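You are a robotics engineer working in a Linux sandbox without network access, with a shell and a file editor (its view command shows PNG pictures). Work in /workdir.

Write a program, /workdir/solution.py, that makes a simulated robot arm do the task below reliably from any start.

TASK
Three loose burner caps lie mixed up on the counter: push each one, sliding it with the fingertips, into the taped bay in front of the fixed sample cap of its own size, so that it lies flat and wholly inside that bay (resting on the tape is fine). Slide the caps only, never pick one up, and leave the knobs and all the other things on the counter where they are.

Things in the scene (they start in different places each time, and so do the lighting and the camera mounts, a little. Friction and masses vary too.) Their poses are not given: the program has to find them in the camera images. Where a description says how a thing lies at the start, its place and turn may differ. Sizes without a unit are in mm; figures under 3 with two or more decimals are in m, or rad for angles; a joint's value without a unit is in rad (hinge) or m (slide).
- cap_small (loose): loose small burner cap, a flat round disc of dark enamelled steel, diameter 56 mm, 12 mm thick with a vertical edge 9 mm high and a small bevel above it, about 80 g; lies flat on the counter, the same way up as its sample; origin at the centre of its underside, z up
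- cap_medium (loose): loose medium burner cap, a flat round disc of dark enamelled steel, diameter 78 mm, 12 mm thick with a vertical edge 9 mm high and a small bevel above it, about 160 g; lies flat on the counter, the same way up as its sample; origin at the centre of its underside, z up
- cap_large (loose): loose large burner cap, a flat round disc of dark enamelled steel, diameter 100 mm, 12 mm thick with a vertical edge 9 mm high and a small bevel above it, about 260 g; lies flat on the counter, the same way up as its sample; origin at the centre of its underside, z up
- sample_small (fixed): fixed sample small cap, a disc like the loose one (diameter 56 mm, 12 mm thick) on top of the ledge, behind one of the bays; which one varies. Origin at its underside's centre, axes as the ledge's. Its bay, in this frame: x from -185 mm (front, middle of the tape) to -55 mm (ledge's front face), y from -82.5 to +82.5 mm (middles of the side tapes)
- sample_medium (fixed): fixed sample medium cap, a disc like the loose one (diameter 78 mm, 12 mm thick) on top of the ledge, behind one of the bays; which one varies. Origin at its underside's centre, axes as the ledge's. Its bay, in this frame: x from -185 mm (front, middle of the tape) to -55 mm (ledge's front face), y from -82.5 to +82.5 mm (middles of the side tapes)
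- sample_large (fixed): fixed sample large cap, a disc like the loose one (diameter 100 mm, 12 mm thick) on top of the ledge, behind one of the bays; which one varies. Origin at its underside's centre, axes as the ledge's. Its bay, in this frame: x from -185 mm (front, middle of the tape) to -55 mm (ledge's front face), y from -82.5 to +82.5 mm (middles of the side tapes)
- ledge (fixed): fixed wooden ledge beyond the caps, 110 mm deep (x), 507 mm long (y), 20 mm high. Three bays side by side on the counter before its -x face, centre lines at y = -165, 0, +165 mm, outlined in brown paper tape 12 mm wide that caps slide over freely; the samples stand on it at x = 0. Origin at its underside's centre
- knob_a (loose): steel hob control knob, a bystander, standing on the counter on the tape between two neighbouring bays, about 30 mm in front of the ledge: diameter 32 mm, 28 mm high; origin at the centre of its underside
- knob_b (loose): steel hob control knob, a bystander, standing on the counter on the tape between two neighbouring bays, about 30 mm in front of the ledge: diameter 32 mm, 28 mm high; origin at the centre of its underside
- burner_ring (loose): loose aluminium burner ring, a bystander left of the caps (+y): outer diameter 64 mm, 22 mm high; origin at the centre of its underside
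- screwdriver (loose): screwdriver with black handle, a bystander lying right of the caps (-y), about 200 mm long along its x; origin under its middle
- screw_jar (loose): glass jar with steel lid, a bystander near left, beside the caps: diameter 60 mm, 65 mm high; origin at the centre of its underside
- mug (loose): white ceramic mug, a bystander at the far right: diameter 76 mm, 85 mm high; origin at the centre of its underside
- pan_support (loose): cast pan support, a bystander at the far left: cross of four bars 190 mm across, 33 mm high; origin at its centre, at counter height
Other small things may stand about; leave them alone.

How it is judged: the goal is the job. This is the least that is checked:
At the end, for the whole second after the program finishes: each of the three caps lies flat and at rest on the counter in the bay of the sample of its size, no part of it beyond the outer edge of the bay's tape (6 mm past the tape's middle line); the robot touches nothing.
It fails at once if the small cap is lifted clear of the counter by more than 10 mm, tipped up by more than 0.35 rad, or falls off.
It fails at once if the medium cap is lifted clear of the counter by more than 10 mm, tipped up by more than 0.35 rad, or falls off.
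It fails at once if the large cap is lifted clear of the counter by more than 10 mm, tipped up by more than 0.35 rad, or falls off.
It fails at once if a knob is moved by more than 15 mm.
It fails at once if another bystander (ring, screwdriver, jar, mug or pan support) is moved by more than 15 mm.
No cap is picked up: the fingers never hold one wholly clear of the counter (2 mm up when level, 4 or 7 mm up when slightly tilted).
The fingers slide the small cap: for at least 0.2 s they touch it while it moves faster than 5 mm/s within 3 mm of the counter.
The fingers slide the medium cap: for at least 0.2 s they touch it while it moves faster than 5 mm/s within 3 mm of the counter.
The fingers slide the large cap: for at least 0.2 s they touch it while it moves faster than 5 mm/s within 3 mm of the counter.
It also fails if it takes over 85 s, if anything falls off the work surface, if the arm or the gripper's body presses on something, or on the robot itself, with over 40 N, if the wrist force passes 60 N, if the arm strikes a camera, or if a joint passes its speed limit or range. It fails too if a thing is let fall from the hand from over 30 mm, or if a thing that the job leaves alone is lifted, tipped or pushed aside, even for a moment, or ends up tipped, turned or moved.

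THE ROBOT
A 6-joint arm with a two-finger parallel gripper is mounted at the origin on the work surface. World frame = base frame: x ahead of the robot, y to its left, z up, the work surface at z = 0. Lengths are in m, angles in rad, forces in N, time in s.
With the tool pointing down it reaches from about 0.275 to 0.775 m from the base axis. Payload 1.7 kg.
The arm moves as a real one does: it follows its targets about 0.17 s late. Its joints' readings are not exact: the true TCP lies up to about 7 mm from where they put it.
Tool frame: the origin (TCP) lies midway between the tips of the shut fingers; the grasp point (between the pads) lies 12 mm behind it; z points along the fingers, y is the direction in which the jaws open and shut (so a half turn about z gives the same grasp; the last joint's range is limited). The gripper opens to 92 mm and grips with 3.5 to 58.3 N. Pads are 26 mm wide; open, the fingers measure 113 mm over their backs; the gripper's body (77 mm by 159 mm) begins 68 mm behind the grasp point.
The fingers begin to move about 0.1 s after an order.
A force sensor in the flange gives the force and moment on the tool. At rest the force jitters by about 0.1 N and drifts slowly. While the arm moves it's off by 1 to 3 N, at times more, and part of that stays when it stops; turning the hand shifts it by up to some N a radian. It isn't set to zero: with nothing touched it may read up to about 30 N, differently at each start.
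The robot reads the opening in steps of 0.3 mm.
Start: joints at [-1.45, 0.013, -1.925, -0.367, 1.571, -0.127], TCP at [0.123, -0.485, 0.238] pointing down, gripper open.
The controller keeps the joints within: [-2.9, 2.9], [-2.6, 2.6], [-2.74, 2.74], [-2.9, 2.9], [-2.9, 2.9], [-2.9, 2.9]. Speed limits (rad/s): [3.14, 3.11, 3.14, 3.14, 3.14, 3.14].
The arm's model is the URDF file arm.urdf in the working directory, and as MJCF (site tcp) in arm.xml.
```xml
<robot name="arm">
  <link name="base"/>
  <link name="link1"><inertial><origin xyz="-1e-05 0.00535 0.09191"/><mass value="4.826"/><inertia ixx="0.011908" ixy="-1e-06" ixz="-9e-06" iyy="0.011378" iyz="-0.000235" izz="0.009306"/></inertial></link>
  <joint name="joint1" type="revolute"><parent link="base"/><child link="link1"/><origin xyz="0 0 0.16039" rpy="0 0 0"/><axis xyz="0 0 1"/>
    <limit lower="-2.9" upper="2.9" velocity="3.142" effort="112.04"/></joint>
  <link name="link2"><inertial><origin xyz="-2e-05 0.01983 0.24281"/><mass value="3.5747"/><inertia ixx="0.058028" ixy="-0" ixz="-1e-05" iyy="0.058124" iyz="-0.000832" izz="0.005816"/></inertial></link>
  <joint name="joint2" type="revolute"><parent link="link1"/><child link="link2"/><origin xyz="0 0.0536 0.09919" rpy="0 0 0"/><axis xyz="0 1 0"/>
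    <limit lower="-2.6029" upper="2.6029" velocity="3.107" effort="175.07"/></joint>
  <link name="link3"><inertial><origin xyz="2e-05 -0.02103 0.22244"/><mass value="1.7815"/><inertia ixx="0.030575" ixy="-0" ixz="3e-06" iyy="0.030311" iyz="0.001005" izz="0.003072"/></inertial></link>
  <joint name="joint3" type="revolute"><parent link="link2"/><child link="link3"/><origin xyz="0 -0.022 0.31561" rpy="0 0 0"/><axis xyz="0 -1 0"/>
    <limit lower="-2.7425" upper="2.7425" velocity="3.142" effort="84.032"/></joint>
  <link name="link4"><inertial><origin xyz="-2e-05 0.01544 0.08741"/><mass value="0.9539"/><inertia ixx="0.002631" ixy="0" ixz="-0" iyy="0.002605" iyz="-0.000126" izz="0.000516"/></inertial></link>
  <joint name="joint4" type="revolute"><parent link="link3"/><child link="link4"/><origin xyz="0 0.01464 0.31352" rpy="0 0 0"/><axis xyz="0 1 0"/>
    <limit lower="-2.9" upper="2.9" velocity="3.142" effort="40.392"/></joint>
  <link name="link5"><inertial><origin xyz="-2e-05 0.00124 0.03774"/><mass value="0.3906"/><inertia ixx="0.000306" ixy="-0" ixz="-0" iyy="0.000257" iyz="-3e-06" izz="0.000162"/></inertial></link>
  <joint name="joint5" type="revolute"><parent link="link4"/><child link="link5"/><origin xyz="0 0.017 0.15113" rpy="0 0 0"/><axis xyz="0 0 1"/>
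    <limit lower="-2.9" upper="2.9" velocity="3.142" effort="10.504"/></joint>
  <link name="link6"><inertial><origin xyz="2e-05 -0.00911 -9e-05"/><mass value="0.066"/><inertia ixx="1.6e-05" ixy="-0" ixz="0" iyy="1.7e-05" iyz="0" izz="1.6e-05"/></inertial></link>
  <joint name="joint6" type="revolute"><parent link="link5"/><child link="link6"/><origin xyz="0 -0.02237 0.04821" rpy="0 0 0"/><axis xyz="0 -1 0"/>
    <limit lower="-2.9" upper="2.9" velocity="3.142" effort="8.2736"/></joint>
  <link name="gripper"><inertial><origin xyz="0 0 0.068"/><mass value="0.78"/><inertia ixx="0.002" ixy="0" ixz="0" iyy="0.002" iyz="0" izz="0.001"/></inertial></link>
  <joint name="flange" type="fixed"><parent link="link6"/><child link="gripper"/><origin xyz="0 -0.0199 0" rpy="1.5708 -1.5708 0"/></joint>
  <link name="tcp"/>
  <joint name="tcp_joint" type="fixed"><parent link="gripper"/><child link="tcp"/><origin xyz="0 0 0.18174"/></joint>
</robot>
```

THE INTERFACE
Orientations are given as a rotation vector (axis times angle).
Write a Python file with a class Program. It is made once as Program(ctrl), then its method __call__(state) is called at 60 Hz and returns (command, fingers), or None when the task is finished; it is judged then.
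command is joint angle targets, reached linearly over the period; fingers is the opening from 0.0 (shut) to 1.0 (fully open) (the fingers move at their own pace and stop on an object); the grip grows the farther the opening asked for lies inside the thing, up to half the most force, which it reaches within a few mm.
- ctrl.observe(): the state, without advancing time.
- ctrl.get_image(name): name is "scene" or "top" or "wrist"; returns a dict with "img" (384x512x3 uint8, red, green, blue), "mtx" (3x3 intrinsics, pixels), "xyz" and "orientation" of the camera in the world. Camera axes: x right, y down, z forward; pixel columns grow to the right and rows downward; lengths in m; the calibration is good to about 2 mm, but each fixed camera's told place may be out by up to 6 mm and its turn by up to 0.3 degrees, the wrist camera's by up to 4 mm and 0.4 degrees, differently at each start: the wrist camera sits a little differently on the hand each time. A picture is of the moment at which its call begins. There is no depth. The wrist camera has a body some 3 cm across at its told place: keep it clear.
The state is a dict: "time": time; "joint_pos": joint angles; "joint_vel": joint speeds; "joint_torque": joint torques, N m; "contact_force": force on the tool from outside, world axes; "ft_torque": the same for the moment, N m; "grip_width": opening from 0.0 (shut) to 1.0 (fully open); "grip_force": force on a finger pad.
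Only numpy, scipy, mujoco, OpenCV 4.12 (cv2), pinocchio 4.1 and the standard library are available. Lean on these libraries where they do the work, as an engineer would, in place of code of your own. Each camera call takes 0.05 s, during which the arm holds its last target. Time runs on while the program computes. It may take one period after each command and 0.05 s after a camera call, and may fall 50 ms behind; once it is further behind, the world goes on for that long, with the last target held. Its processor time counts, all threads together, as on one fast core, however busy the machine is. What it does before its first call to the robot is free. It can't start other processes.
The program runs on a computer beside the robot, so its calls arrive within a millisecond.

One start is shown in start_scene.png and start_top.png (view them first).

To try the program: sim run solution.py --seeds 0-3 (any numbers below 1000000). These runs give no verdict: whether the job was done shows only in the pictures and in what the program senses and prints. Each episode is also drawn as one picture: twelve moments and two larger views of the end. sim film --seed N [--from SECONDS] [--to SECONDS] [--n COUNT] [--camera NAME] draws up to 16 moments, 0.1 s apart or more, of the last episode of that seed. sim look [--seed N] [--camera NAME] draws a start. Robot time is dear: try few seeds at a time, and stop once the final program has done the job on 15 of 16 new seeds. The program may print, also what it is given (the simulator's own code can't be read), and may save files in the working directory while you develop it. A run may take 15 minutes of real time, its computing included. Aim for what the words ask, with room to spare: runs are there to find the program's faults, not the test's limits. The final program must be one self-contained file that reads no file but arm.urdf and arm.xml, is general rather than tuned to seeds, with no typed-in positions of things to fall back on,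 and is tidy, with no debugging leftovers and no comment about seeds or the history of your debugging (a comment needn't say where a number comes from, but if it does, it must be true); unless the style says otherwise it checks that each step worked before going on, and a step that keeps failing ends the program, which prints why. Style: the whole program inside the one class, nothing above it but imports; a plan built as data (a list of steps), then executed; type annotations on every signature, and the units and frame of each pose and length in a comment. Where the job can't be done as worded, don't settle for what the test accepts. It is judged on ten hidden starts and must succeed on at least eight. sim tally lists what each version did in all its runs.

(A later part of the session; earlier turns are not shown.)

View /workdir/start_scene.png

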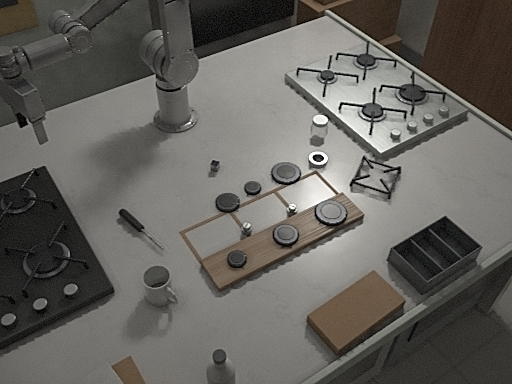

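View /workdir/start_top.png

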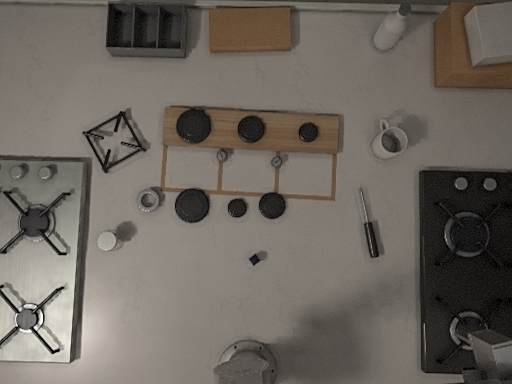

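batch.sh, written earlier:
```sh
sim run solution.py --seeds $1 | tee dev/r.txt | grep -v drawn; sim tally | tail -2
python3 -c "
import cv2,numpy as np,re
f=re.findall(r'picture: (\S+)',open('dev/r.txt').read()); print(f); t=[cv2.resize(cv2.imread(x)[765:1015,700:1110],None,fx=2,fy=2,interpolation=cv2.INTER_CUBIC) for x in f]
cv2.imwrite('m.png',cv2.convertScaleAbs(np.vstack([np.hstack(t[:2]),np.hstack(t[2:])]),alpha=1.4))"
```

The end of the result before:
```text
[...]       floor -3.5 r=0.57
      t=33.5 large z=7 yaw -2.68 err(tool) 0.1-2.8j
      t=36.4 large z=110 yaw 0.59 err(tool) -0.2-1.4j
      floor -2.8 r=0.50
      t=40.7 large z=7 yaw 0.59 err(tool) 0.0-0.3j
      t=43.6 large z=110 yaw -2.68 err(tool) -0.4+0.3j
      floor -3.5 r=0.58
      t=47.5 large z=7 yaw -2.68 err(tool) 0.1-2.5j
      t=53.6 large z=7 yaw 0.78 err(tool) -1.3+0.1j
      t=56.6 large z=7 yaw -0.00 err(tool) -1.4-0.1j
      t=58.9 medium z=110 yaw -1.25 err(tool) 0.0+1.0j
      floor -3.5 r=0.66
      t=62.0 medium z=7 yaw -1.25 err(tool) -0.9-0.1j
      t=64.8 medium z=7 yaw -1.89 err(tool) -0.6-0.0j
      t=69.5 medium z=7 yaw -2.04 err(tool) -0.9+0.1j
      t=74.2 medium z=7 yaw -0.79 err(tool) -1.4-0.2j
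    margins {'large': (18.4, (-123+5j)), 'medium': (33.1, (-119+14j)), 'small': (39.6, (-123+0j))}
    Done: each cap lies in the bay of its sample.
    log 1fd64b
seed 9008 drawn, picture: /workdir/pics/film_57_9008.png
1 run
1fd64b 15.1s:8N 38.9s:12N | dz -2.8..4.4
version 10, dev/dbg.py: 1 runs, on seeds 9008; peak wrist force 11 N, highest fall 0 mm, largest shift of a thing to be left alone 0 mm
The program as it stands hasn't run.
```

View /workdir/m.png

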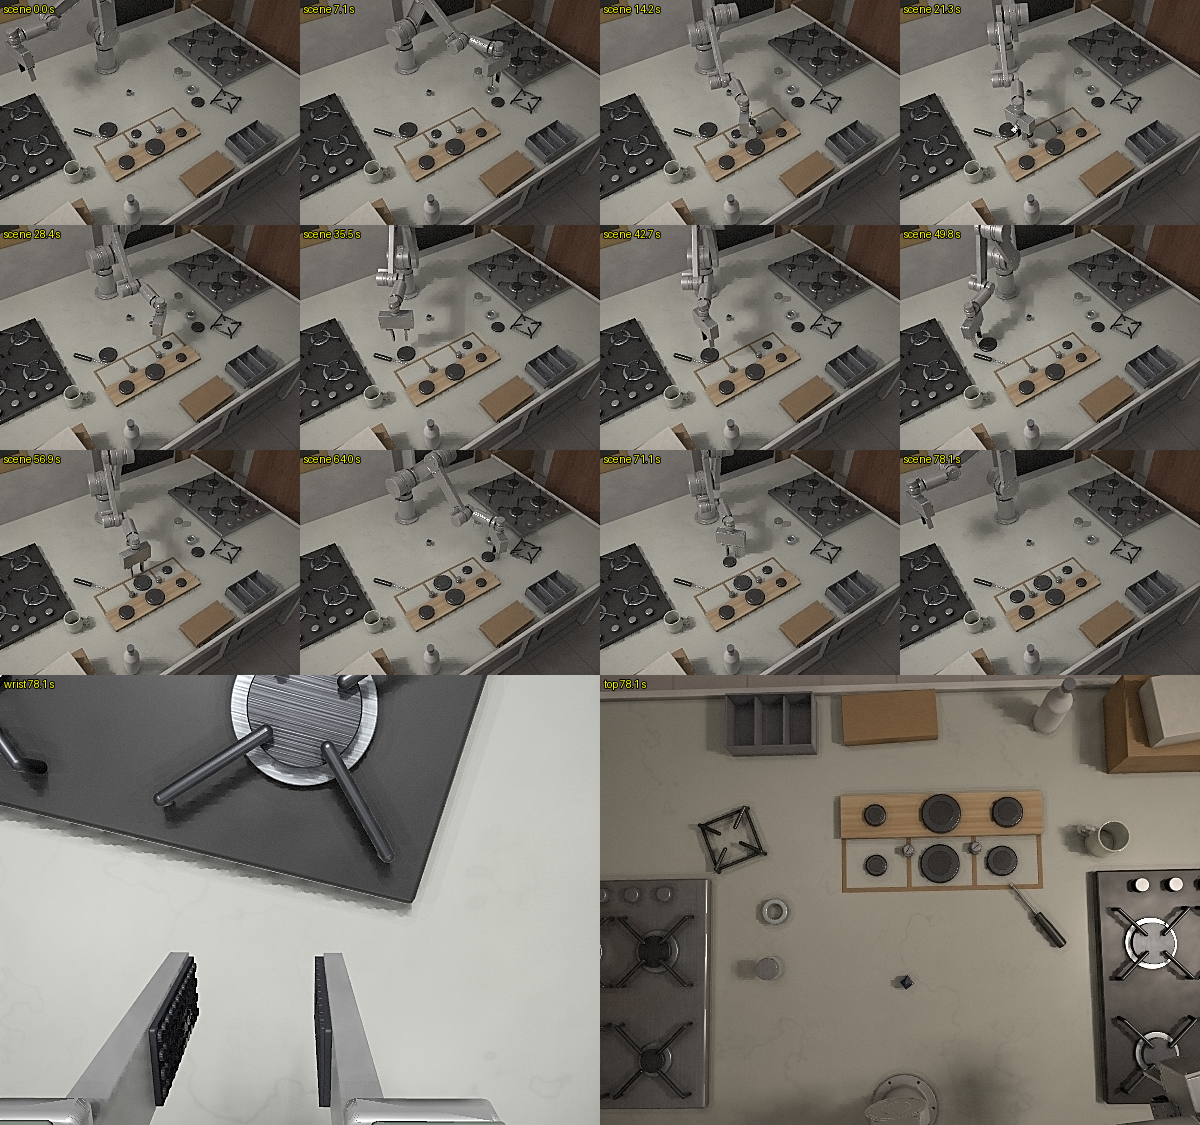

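```bash
cd /workdir; python3 - <<'E'
import pickle,numpy as np
tr,_=pickle.load(open('dev/log_1fd64b.pkl','rb')); r=np.hypot(tr[:,5],tr[:,6]); fl=np.interp(r,[.4,.5,.61,.66],[-2.3,-2.8,-3.5,-3.7]); h=tr[:,7]*1e3-fl
steady=np.abs(tr[:,3]-np.roll(tr[:,3],25))<1e-9
for n,m in (('push',(tr[:,3]>.001)&(tr[:,3]<.003)),('swing',(tr[:,3]>.005)&(tr[:,3]<.009))): print(n,h[m&steady].min().round(1),h[m&steady].max().round(1))
E
md5sum solution.py; sh dev/batch.sh 31000-31003
```

View /workdir/m.png

```text
push 2.5 7.1
swing 8.2 14.6
9ed95757f23c0299b03524c426f0853b  solution.py
seed 31000: ran (39.1 s, 2.05 s of it while the program computed)
  peaks (forces smoothed over 0.04 s; joint_speed as a share of its limit): {'wrist_N': 9.63, 'joint_speed': 0.66}
  printed:
    Done: each cap lies in the bay of its sample.
seed 31001: ran (42.69 s, 2.11 s of it while the program computed)
  peaks (forces smoothed over 0.04 s; joint_speed as a share of its limit): {'wrist_N': 12.88, 'joint_speed': 0.66}
  printed:
    Done: each cap lies in the bay of its sample.
seed 31002: ran (34.34 s, 2.38 s of it while the program computed)
  peaks (forces smoothed over 0.04 s; joint_speed as a share of its limit): {'wrist_N': 11.31, 'joint_speed': 0.66}
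  printed:
    Done: each cap lies in the bay of its sample.
seed 31003: ran (42.8 s, 2.6 s of it while the program computed)
  peaks (forces smoothed over 0.04 s; joint_speed as a share of its limit): {'wrist_N': 12.4, 'joint_speed': 0.66}
  printed:
    Done: each cap lies in the bay of its sample.
4 run
version 10, dev/dbg.py: 1 runs, on seeds 9008; peak wrist force 11 N, highest fall 0 mm, largest shift of a thing to be left alone 0 mm
version 11, solution.py as it stands: 4 runs, on seeds 31000-31003; peak wrist force 13 N, highest fall 0 mm, largest shift of a thing to be left alone 0 mm
['/workdir/pics/film_61_31000.png', '/workdir/pics/film_61_31001.png', '/workdir/pics/film_61_31002.png', '/workdir/pics/film_61_31003.png']
```

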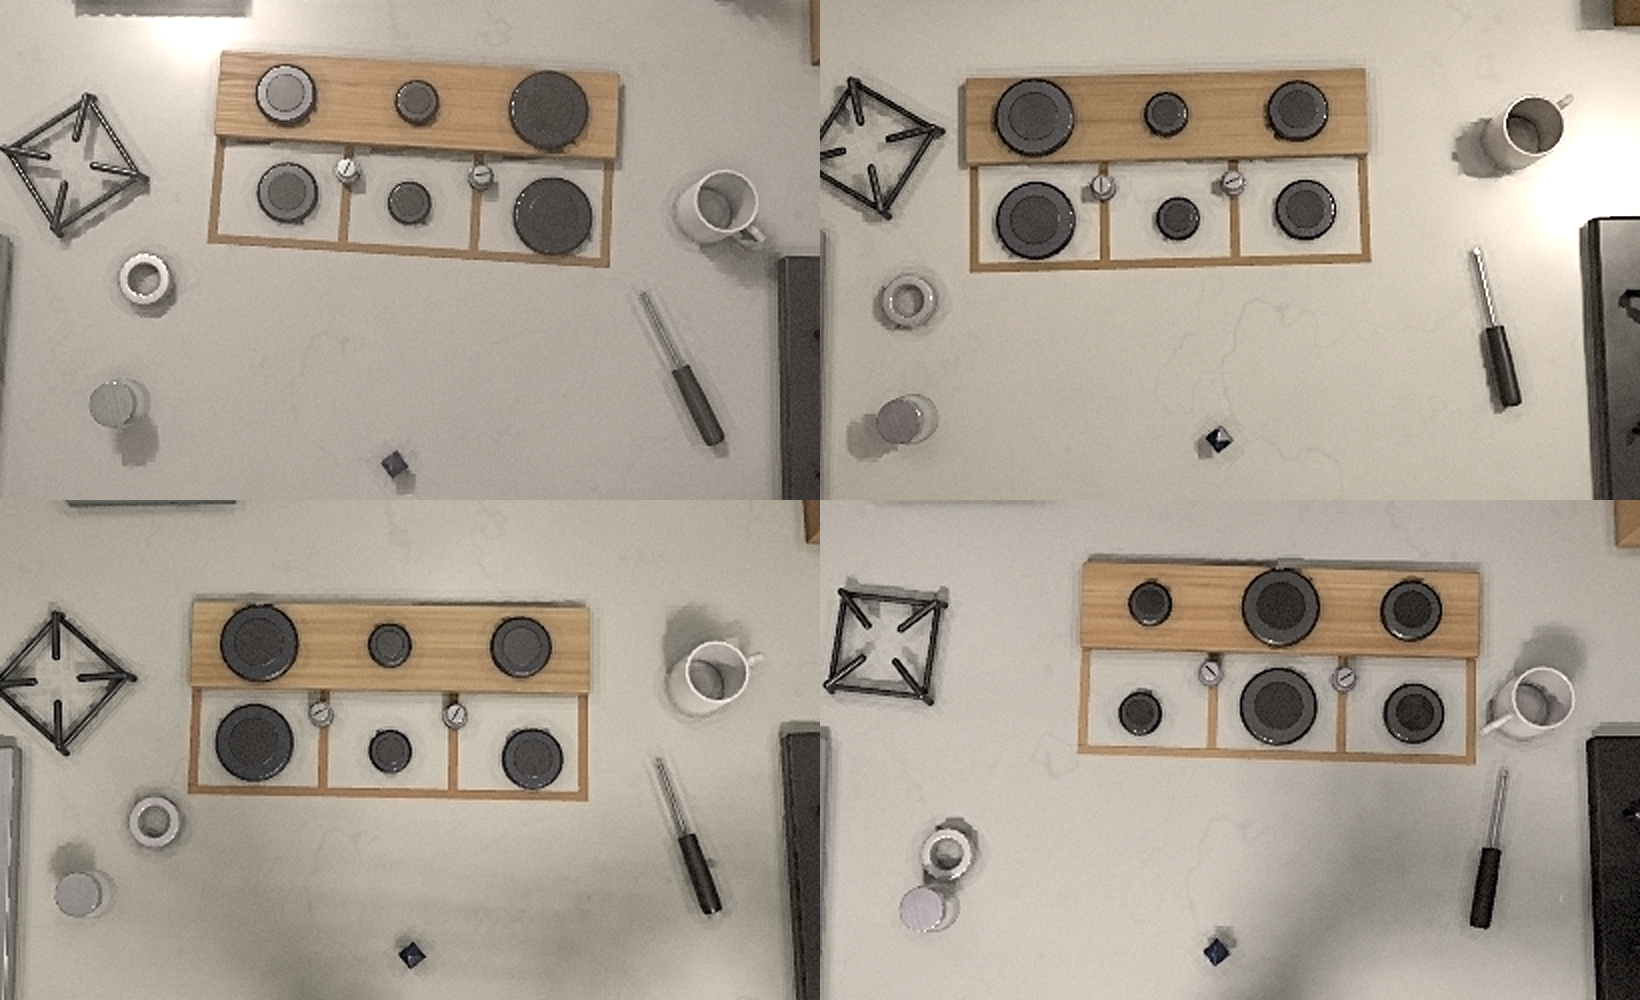

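```bash
cd /workdir; sh dev/batch.sh 31004-31007
```

View /workdir/m.png

```text
seed 31004: ran (38.06 s, 2.08 s of it while the program computed)
  peaks (forces smoothed over 0.04 s; joint_speed as a share of its limit): {'wrist_N': 10.93, 'joint_speed': 0.67}
  printed:
    Done: each cap lies in the bay of its sample.
seed 31005: ran (44.47 s, 1.85 s of it while the program computed)
  peaks (forces smoothed over 0.04 s; joint_speed as a share of its limit): {'wrist_N': 11.06, 'joint_speed': 0.68}
  printed:
    Done: each cap lies in the bay of its sample.
seed 31006: ran (43.51 s, 3.01 s of it while the program computed)
  peaks (forces smoothed over 0.04 s; joint_speed as a share of its limit): {'wrist_N': 10.52, 'joint_speed': 0.66}
  printed:
    Done: each cap lies in the bay of its sample.
seed 31007: ran (32.74 s, 2.23 s of it while the program computed)
  peaks (forces smoothed over 0.04 s; joint_speed as a share of its limit): {'wrist_N': 12.3, 'joint_speed': 0.66}
  printed:
    Done: each cap lies in the bay of its sample.
4 run
version 10, dev/dbg.py: 1 runs, on seeds 9008; peak wrist force 11 N, highest fall 0 mm, largest shift of a thing to be left alone 0 mm
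version 11, solution.py as it stands: 8 runs, on seeds 31000-31007; peak wrist force 13 N, highest fall 0 mm, largest shift of a thing to be left alone 0 mm
['/workdir/pics/film_65_31004.png', '/workdir/pics/film_65_31005.png', '/workdir/pics/film_65_31006.png', '/workdir/pics/film_65_31007.png']
```

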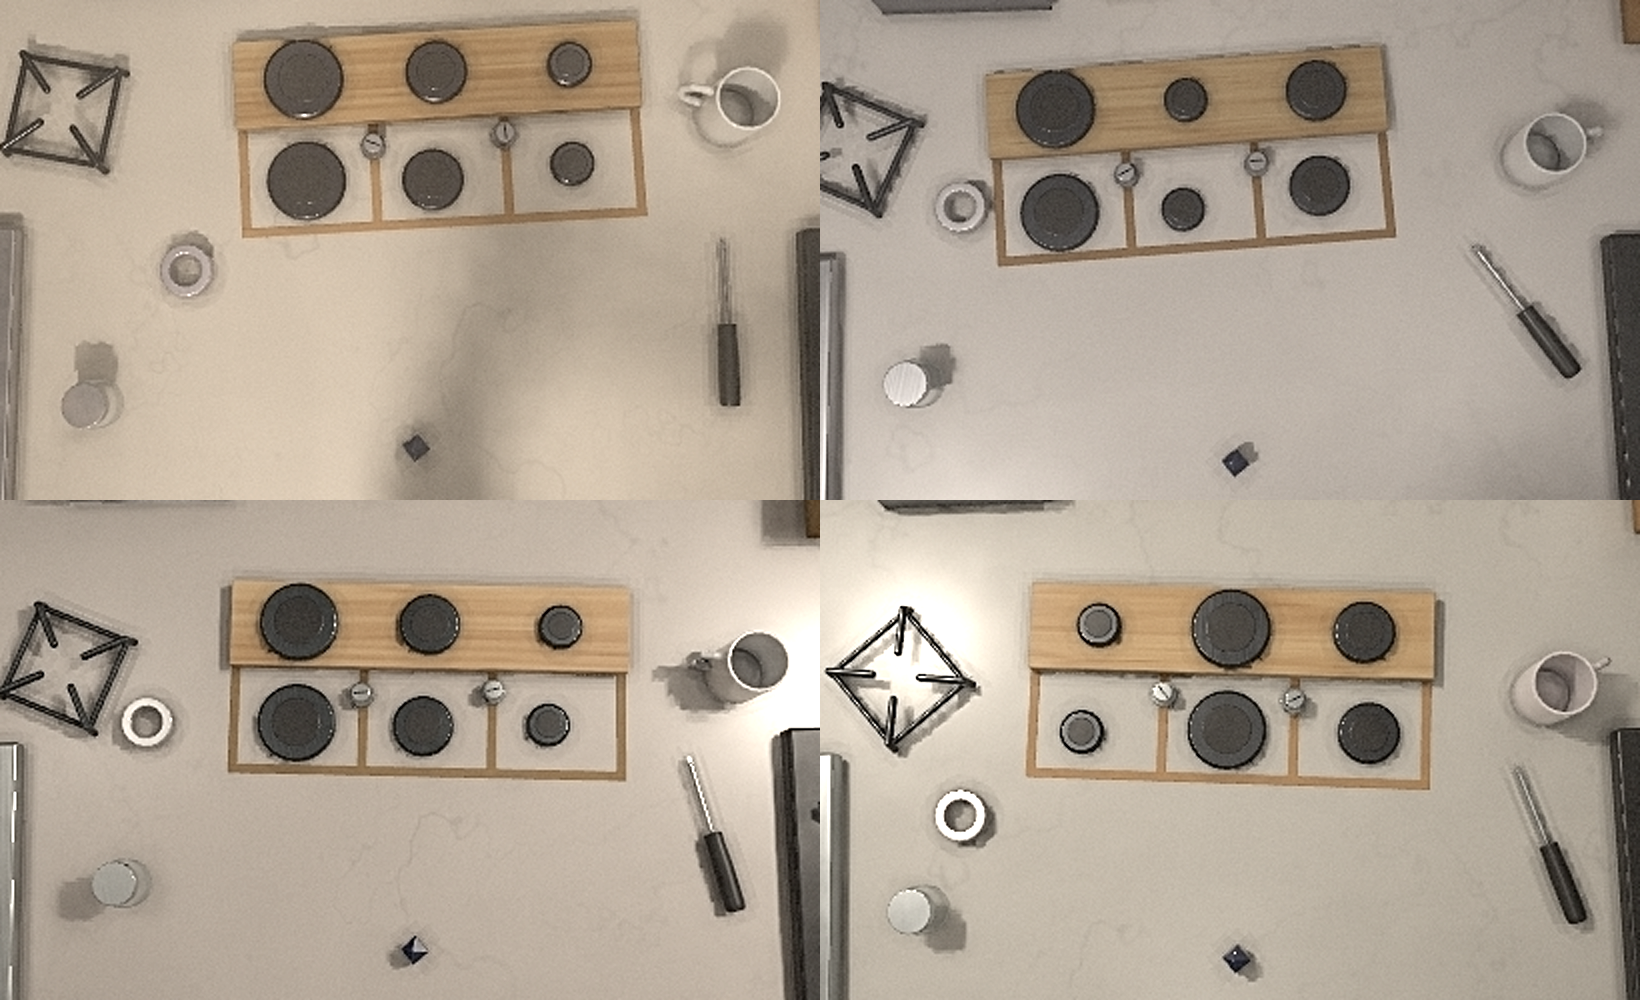

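```bash
cd /workdir; sh dev/batch.sh 31008-31011
```

View /workdir/m.png

```text
seed 31008: ran (49.35 s, 1.77 s of it while the program computed)
  peaks (forces smoothed over 0.04 s; joint_speed as a share of its limit): {'wrist_N': 13.04, 'joint_speed': 0.66}
  printed:
    Done: each cap lies in the bay of its sample.
seed 31009: ran (51.68 s, 2.67 s of it while the program computed)
  peaks (forces smoothed over 0.04 s; joint_speed as a share of its limit): {'wrist_N': 11.74, 'joint_speed': 0.66}
  printed:
    Done: each cap lies in the bay of its sample.
seed 31010: ran (44.81 s, 2.12 s of it while the program computed)
  peaks (forces smoothed over 0.04 s; joint_speed as a share of its limit): {'wrist_N': 12.71, 'joint_speed': 0.66}
  printed:
    Done: each cap lies in the bay of its sample.
seed 31011: ran (38.86 s, 1.54 s of it while the program computed)
  peaks (forces smoothed over 0.04 s; joint_speed as a share of its limit): {'wrist_N': 12.54, 'joint_speed': 0.66}
  printed:
    Done: each cap lies in the bay of its sample.
4 run
version 10, dev/dbg.py: 1 runs, on seeds 9008; peak wrist force 11 N, highest fall 0 mm, largest shift of a thing to be left alone 0 mm
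version 11, solution.py as it stands: 12 runs, on seeds 31000-31011; peak wrist force 13 N, highest fall 0 mm, largest shift of a thing to be left alone 0 mm
['/workdir/pics/film_69_31008.png', '/workdir/pics/film_69_31009.png', '/workdir/pics/film_69_31010.png', '/workdir/pics/film_69_31011.png']
```

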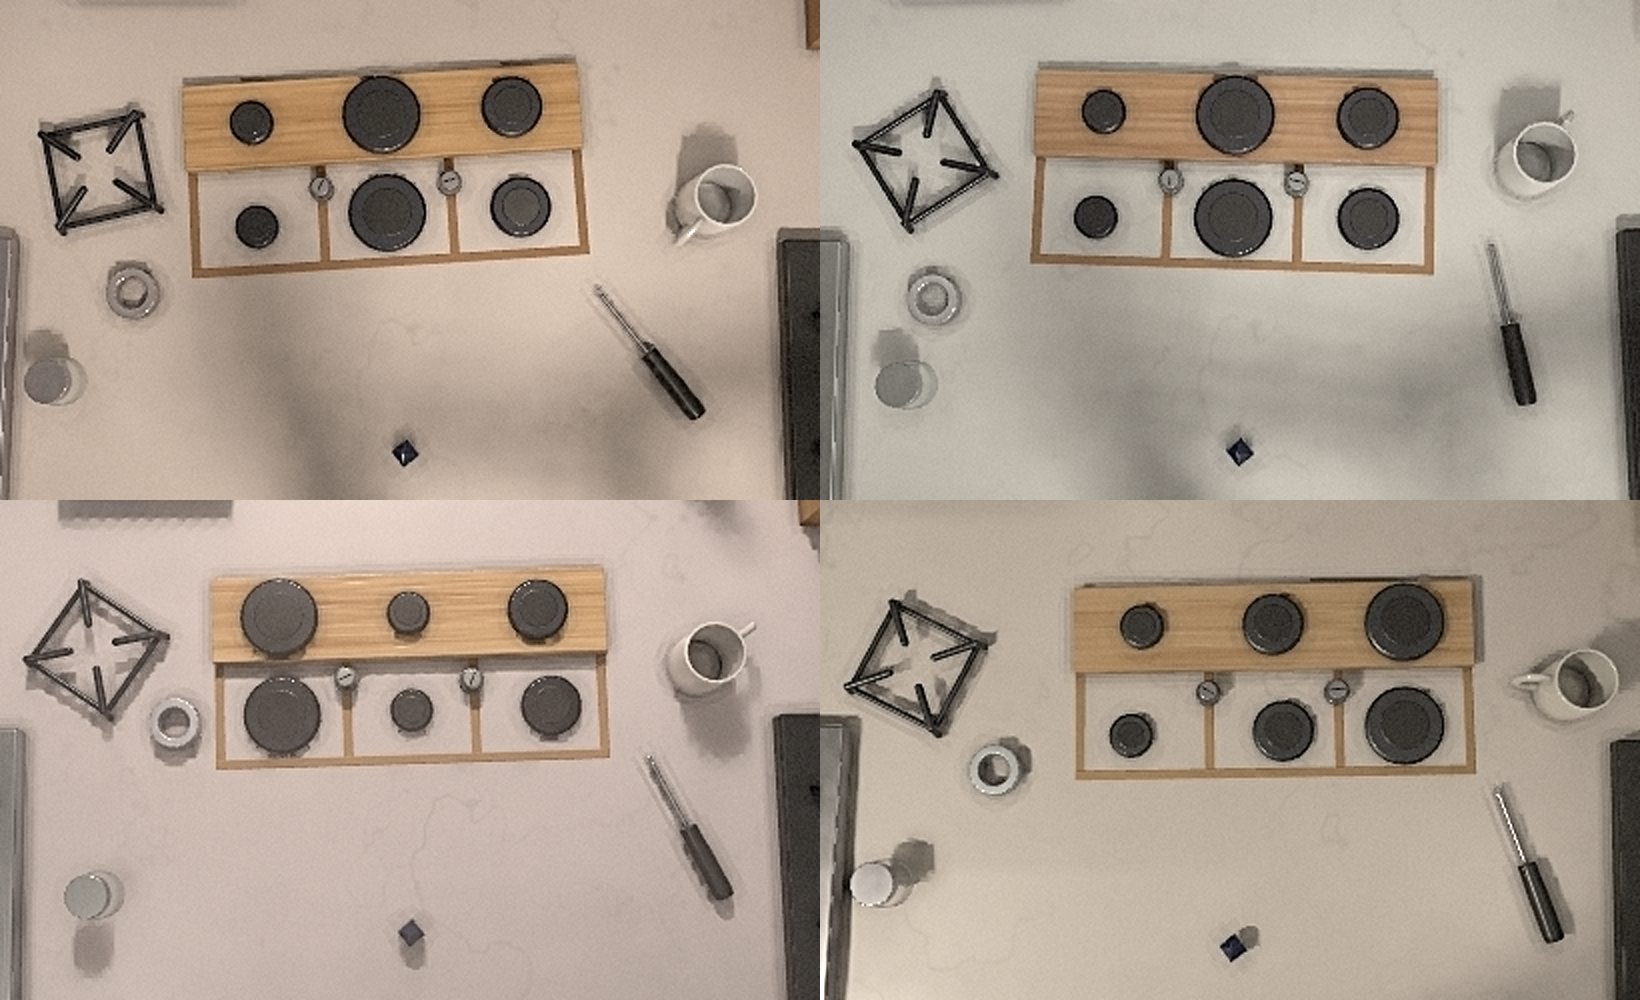

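```bash
cd /workdir; sh dev/batch.sh 31012-31015; md5sum solution.py; sim tally
```

View /workdir/m.png

```text
seed 31012: ran (40.48 s, 3.32 s of it while the program computed)
  peaks (forces smoothed over 0.04 s; joint_speed as a share of its limit): {'wrist_N': 12.65, 'joint_speed': 0.66}
  printed:
    Done: each cap lies in the bay of its sample.
seed 31013: ran (36.84 s, 2.94 s of it while the program computed)
  peaks (forces smoothed over 0.04 s; joint_speed as a share of its limit): {'wrist_N': 10.71, 'joint_speed': 0.66}
  printed:
    Done: each cap lies in the bay of its sample.
seed 31014: ran (55.39 s, 3.09 s of it while the program computed)
  peaks (forces smoothed over 0.04 s; joint_speed as a share of its limit): {'wrist_N': 12.13, 'joint_speed': 0.68}
  printed:
    Done: each cap lies in the bay of its sample.
seed 31015: ran (42.0 s, 3.63 s of it while the program computed)
  peaks (forces smoothed over 0.04 s; joint_speed as a share of its limit): {'wrist_N': 10.69, 'joint_speed': 0.67}
  printed:
    Done: each cap lies in the bay of its sample.
4 run
version 10, dev/dbg.py: 1 runs, on seeds 9008; peak wrist force 11 N, highest fall 0 mm, largest shift of a thing to be left alone 0 mm
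version 11, solution.py as it stands: 16 runs, on seeds 31000-31015; peak wrist force 13 N, highest fall 0 mm, largest shift of a thing to be left alone 0 mm
['/workdir/pics/film_73_31012.png', '/workdir/pics/film_73_31013.png', '/workdir/pics/film_73_31014.png', '/workdir/pics/film_73_31015.png']
9ed95757f23c0299b03524c426f0853b  solution.py
version 1, dev/probe.py: 1 runs, on seeds 1; peak wrist force 1 N, highest fall 0 mm, largest shift of a thing to be left alone 0 mm
version 2, dev/dbg.py: 1 runs, on seeds 3; peak wrist force 37 N, highest fall 0 mm, largest shift of a thing to be left alone 0 mm
version 3, dev/dbg.py: 3 runs, on seeds 11,16,88; peak wrist force 15 N, highest fall 0 mm, largest shift of a thing to be left alone 0 mm
version 4, dev/dbg.py: 4 runs, on seeds 2,103,110,117; peak wrist force 14 N, highest fall 0 mm, largest shift of a thing to be left alone 0 mm
version 5, solution.py: 12 runs, on seeds 5000-5011; peak wrist force 48 N, highest fall 0 mm, largest shift of a thing to be left alone 0 mm
version 6, dev/dbg.py: 1 runs, on seeds 5008; peak wrist force 48 N, highest fall 0 mm, largest shift of a thing to be left alone 0 mm
version 7, dev/dbg.py: 2 runs, on seeds 35,5008; peak wrist force 14 N, highest fall 0 mm, largest shift of a thing to be left alone 0 mm
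version 8, solution.py: 16 runs, on seeds 7000-7015; peak wrist force 14 N, highest fall 0 mm, largest shift of a thing to be left alone 0 mm
version 9, solution.py: 16 runs, on seeds 241,253,7010,7014,9000-9011; peak wrist force 14 N, highest fall 0 mm, largest shift of a thing to be left alone 0 mm
version 10, dev/dbg.py: 1 runs, on seeds 9008; peak wrist force 11 N, highest fall 0 mm, largest shift of a thing to be left alone 0 mm
version 11, solution.py as it stands: 16 runs, on seeds 31000-31015; peak wrist force 13 N, highest fall 0 mm, largest shift of a thing to be left alone 0 mm
```

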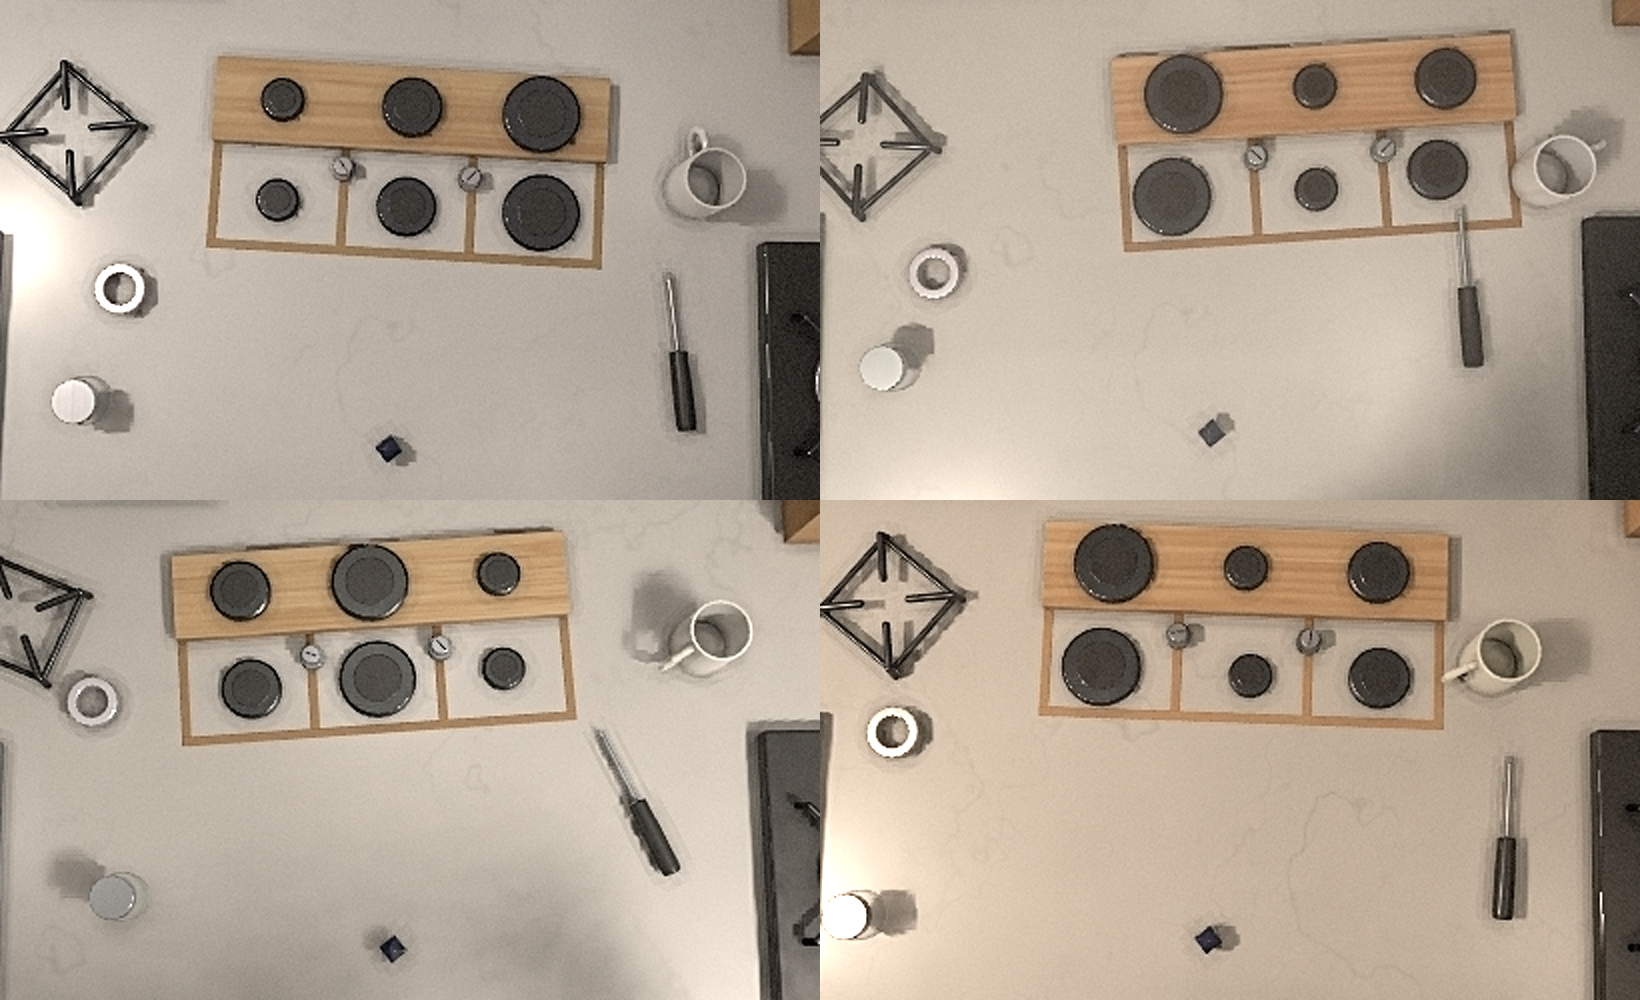

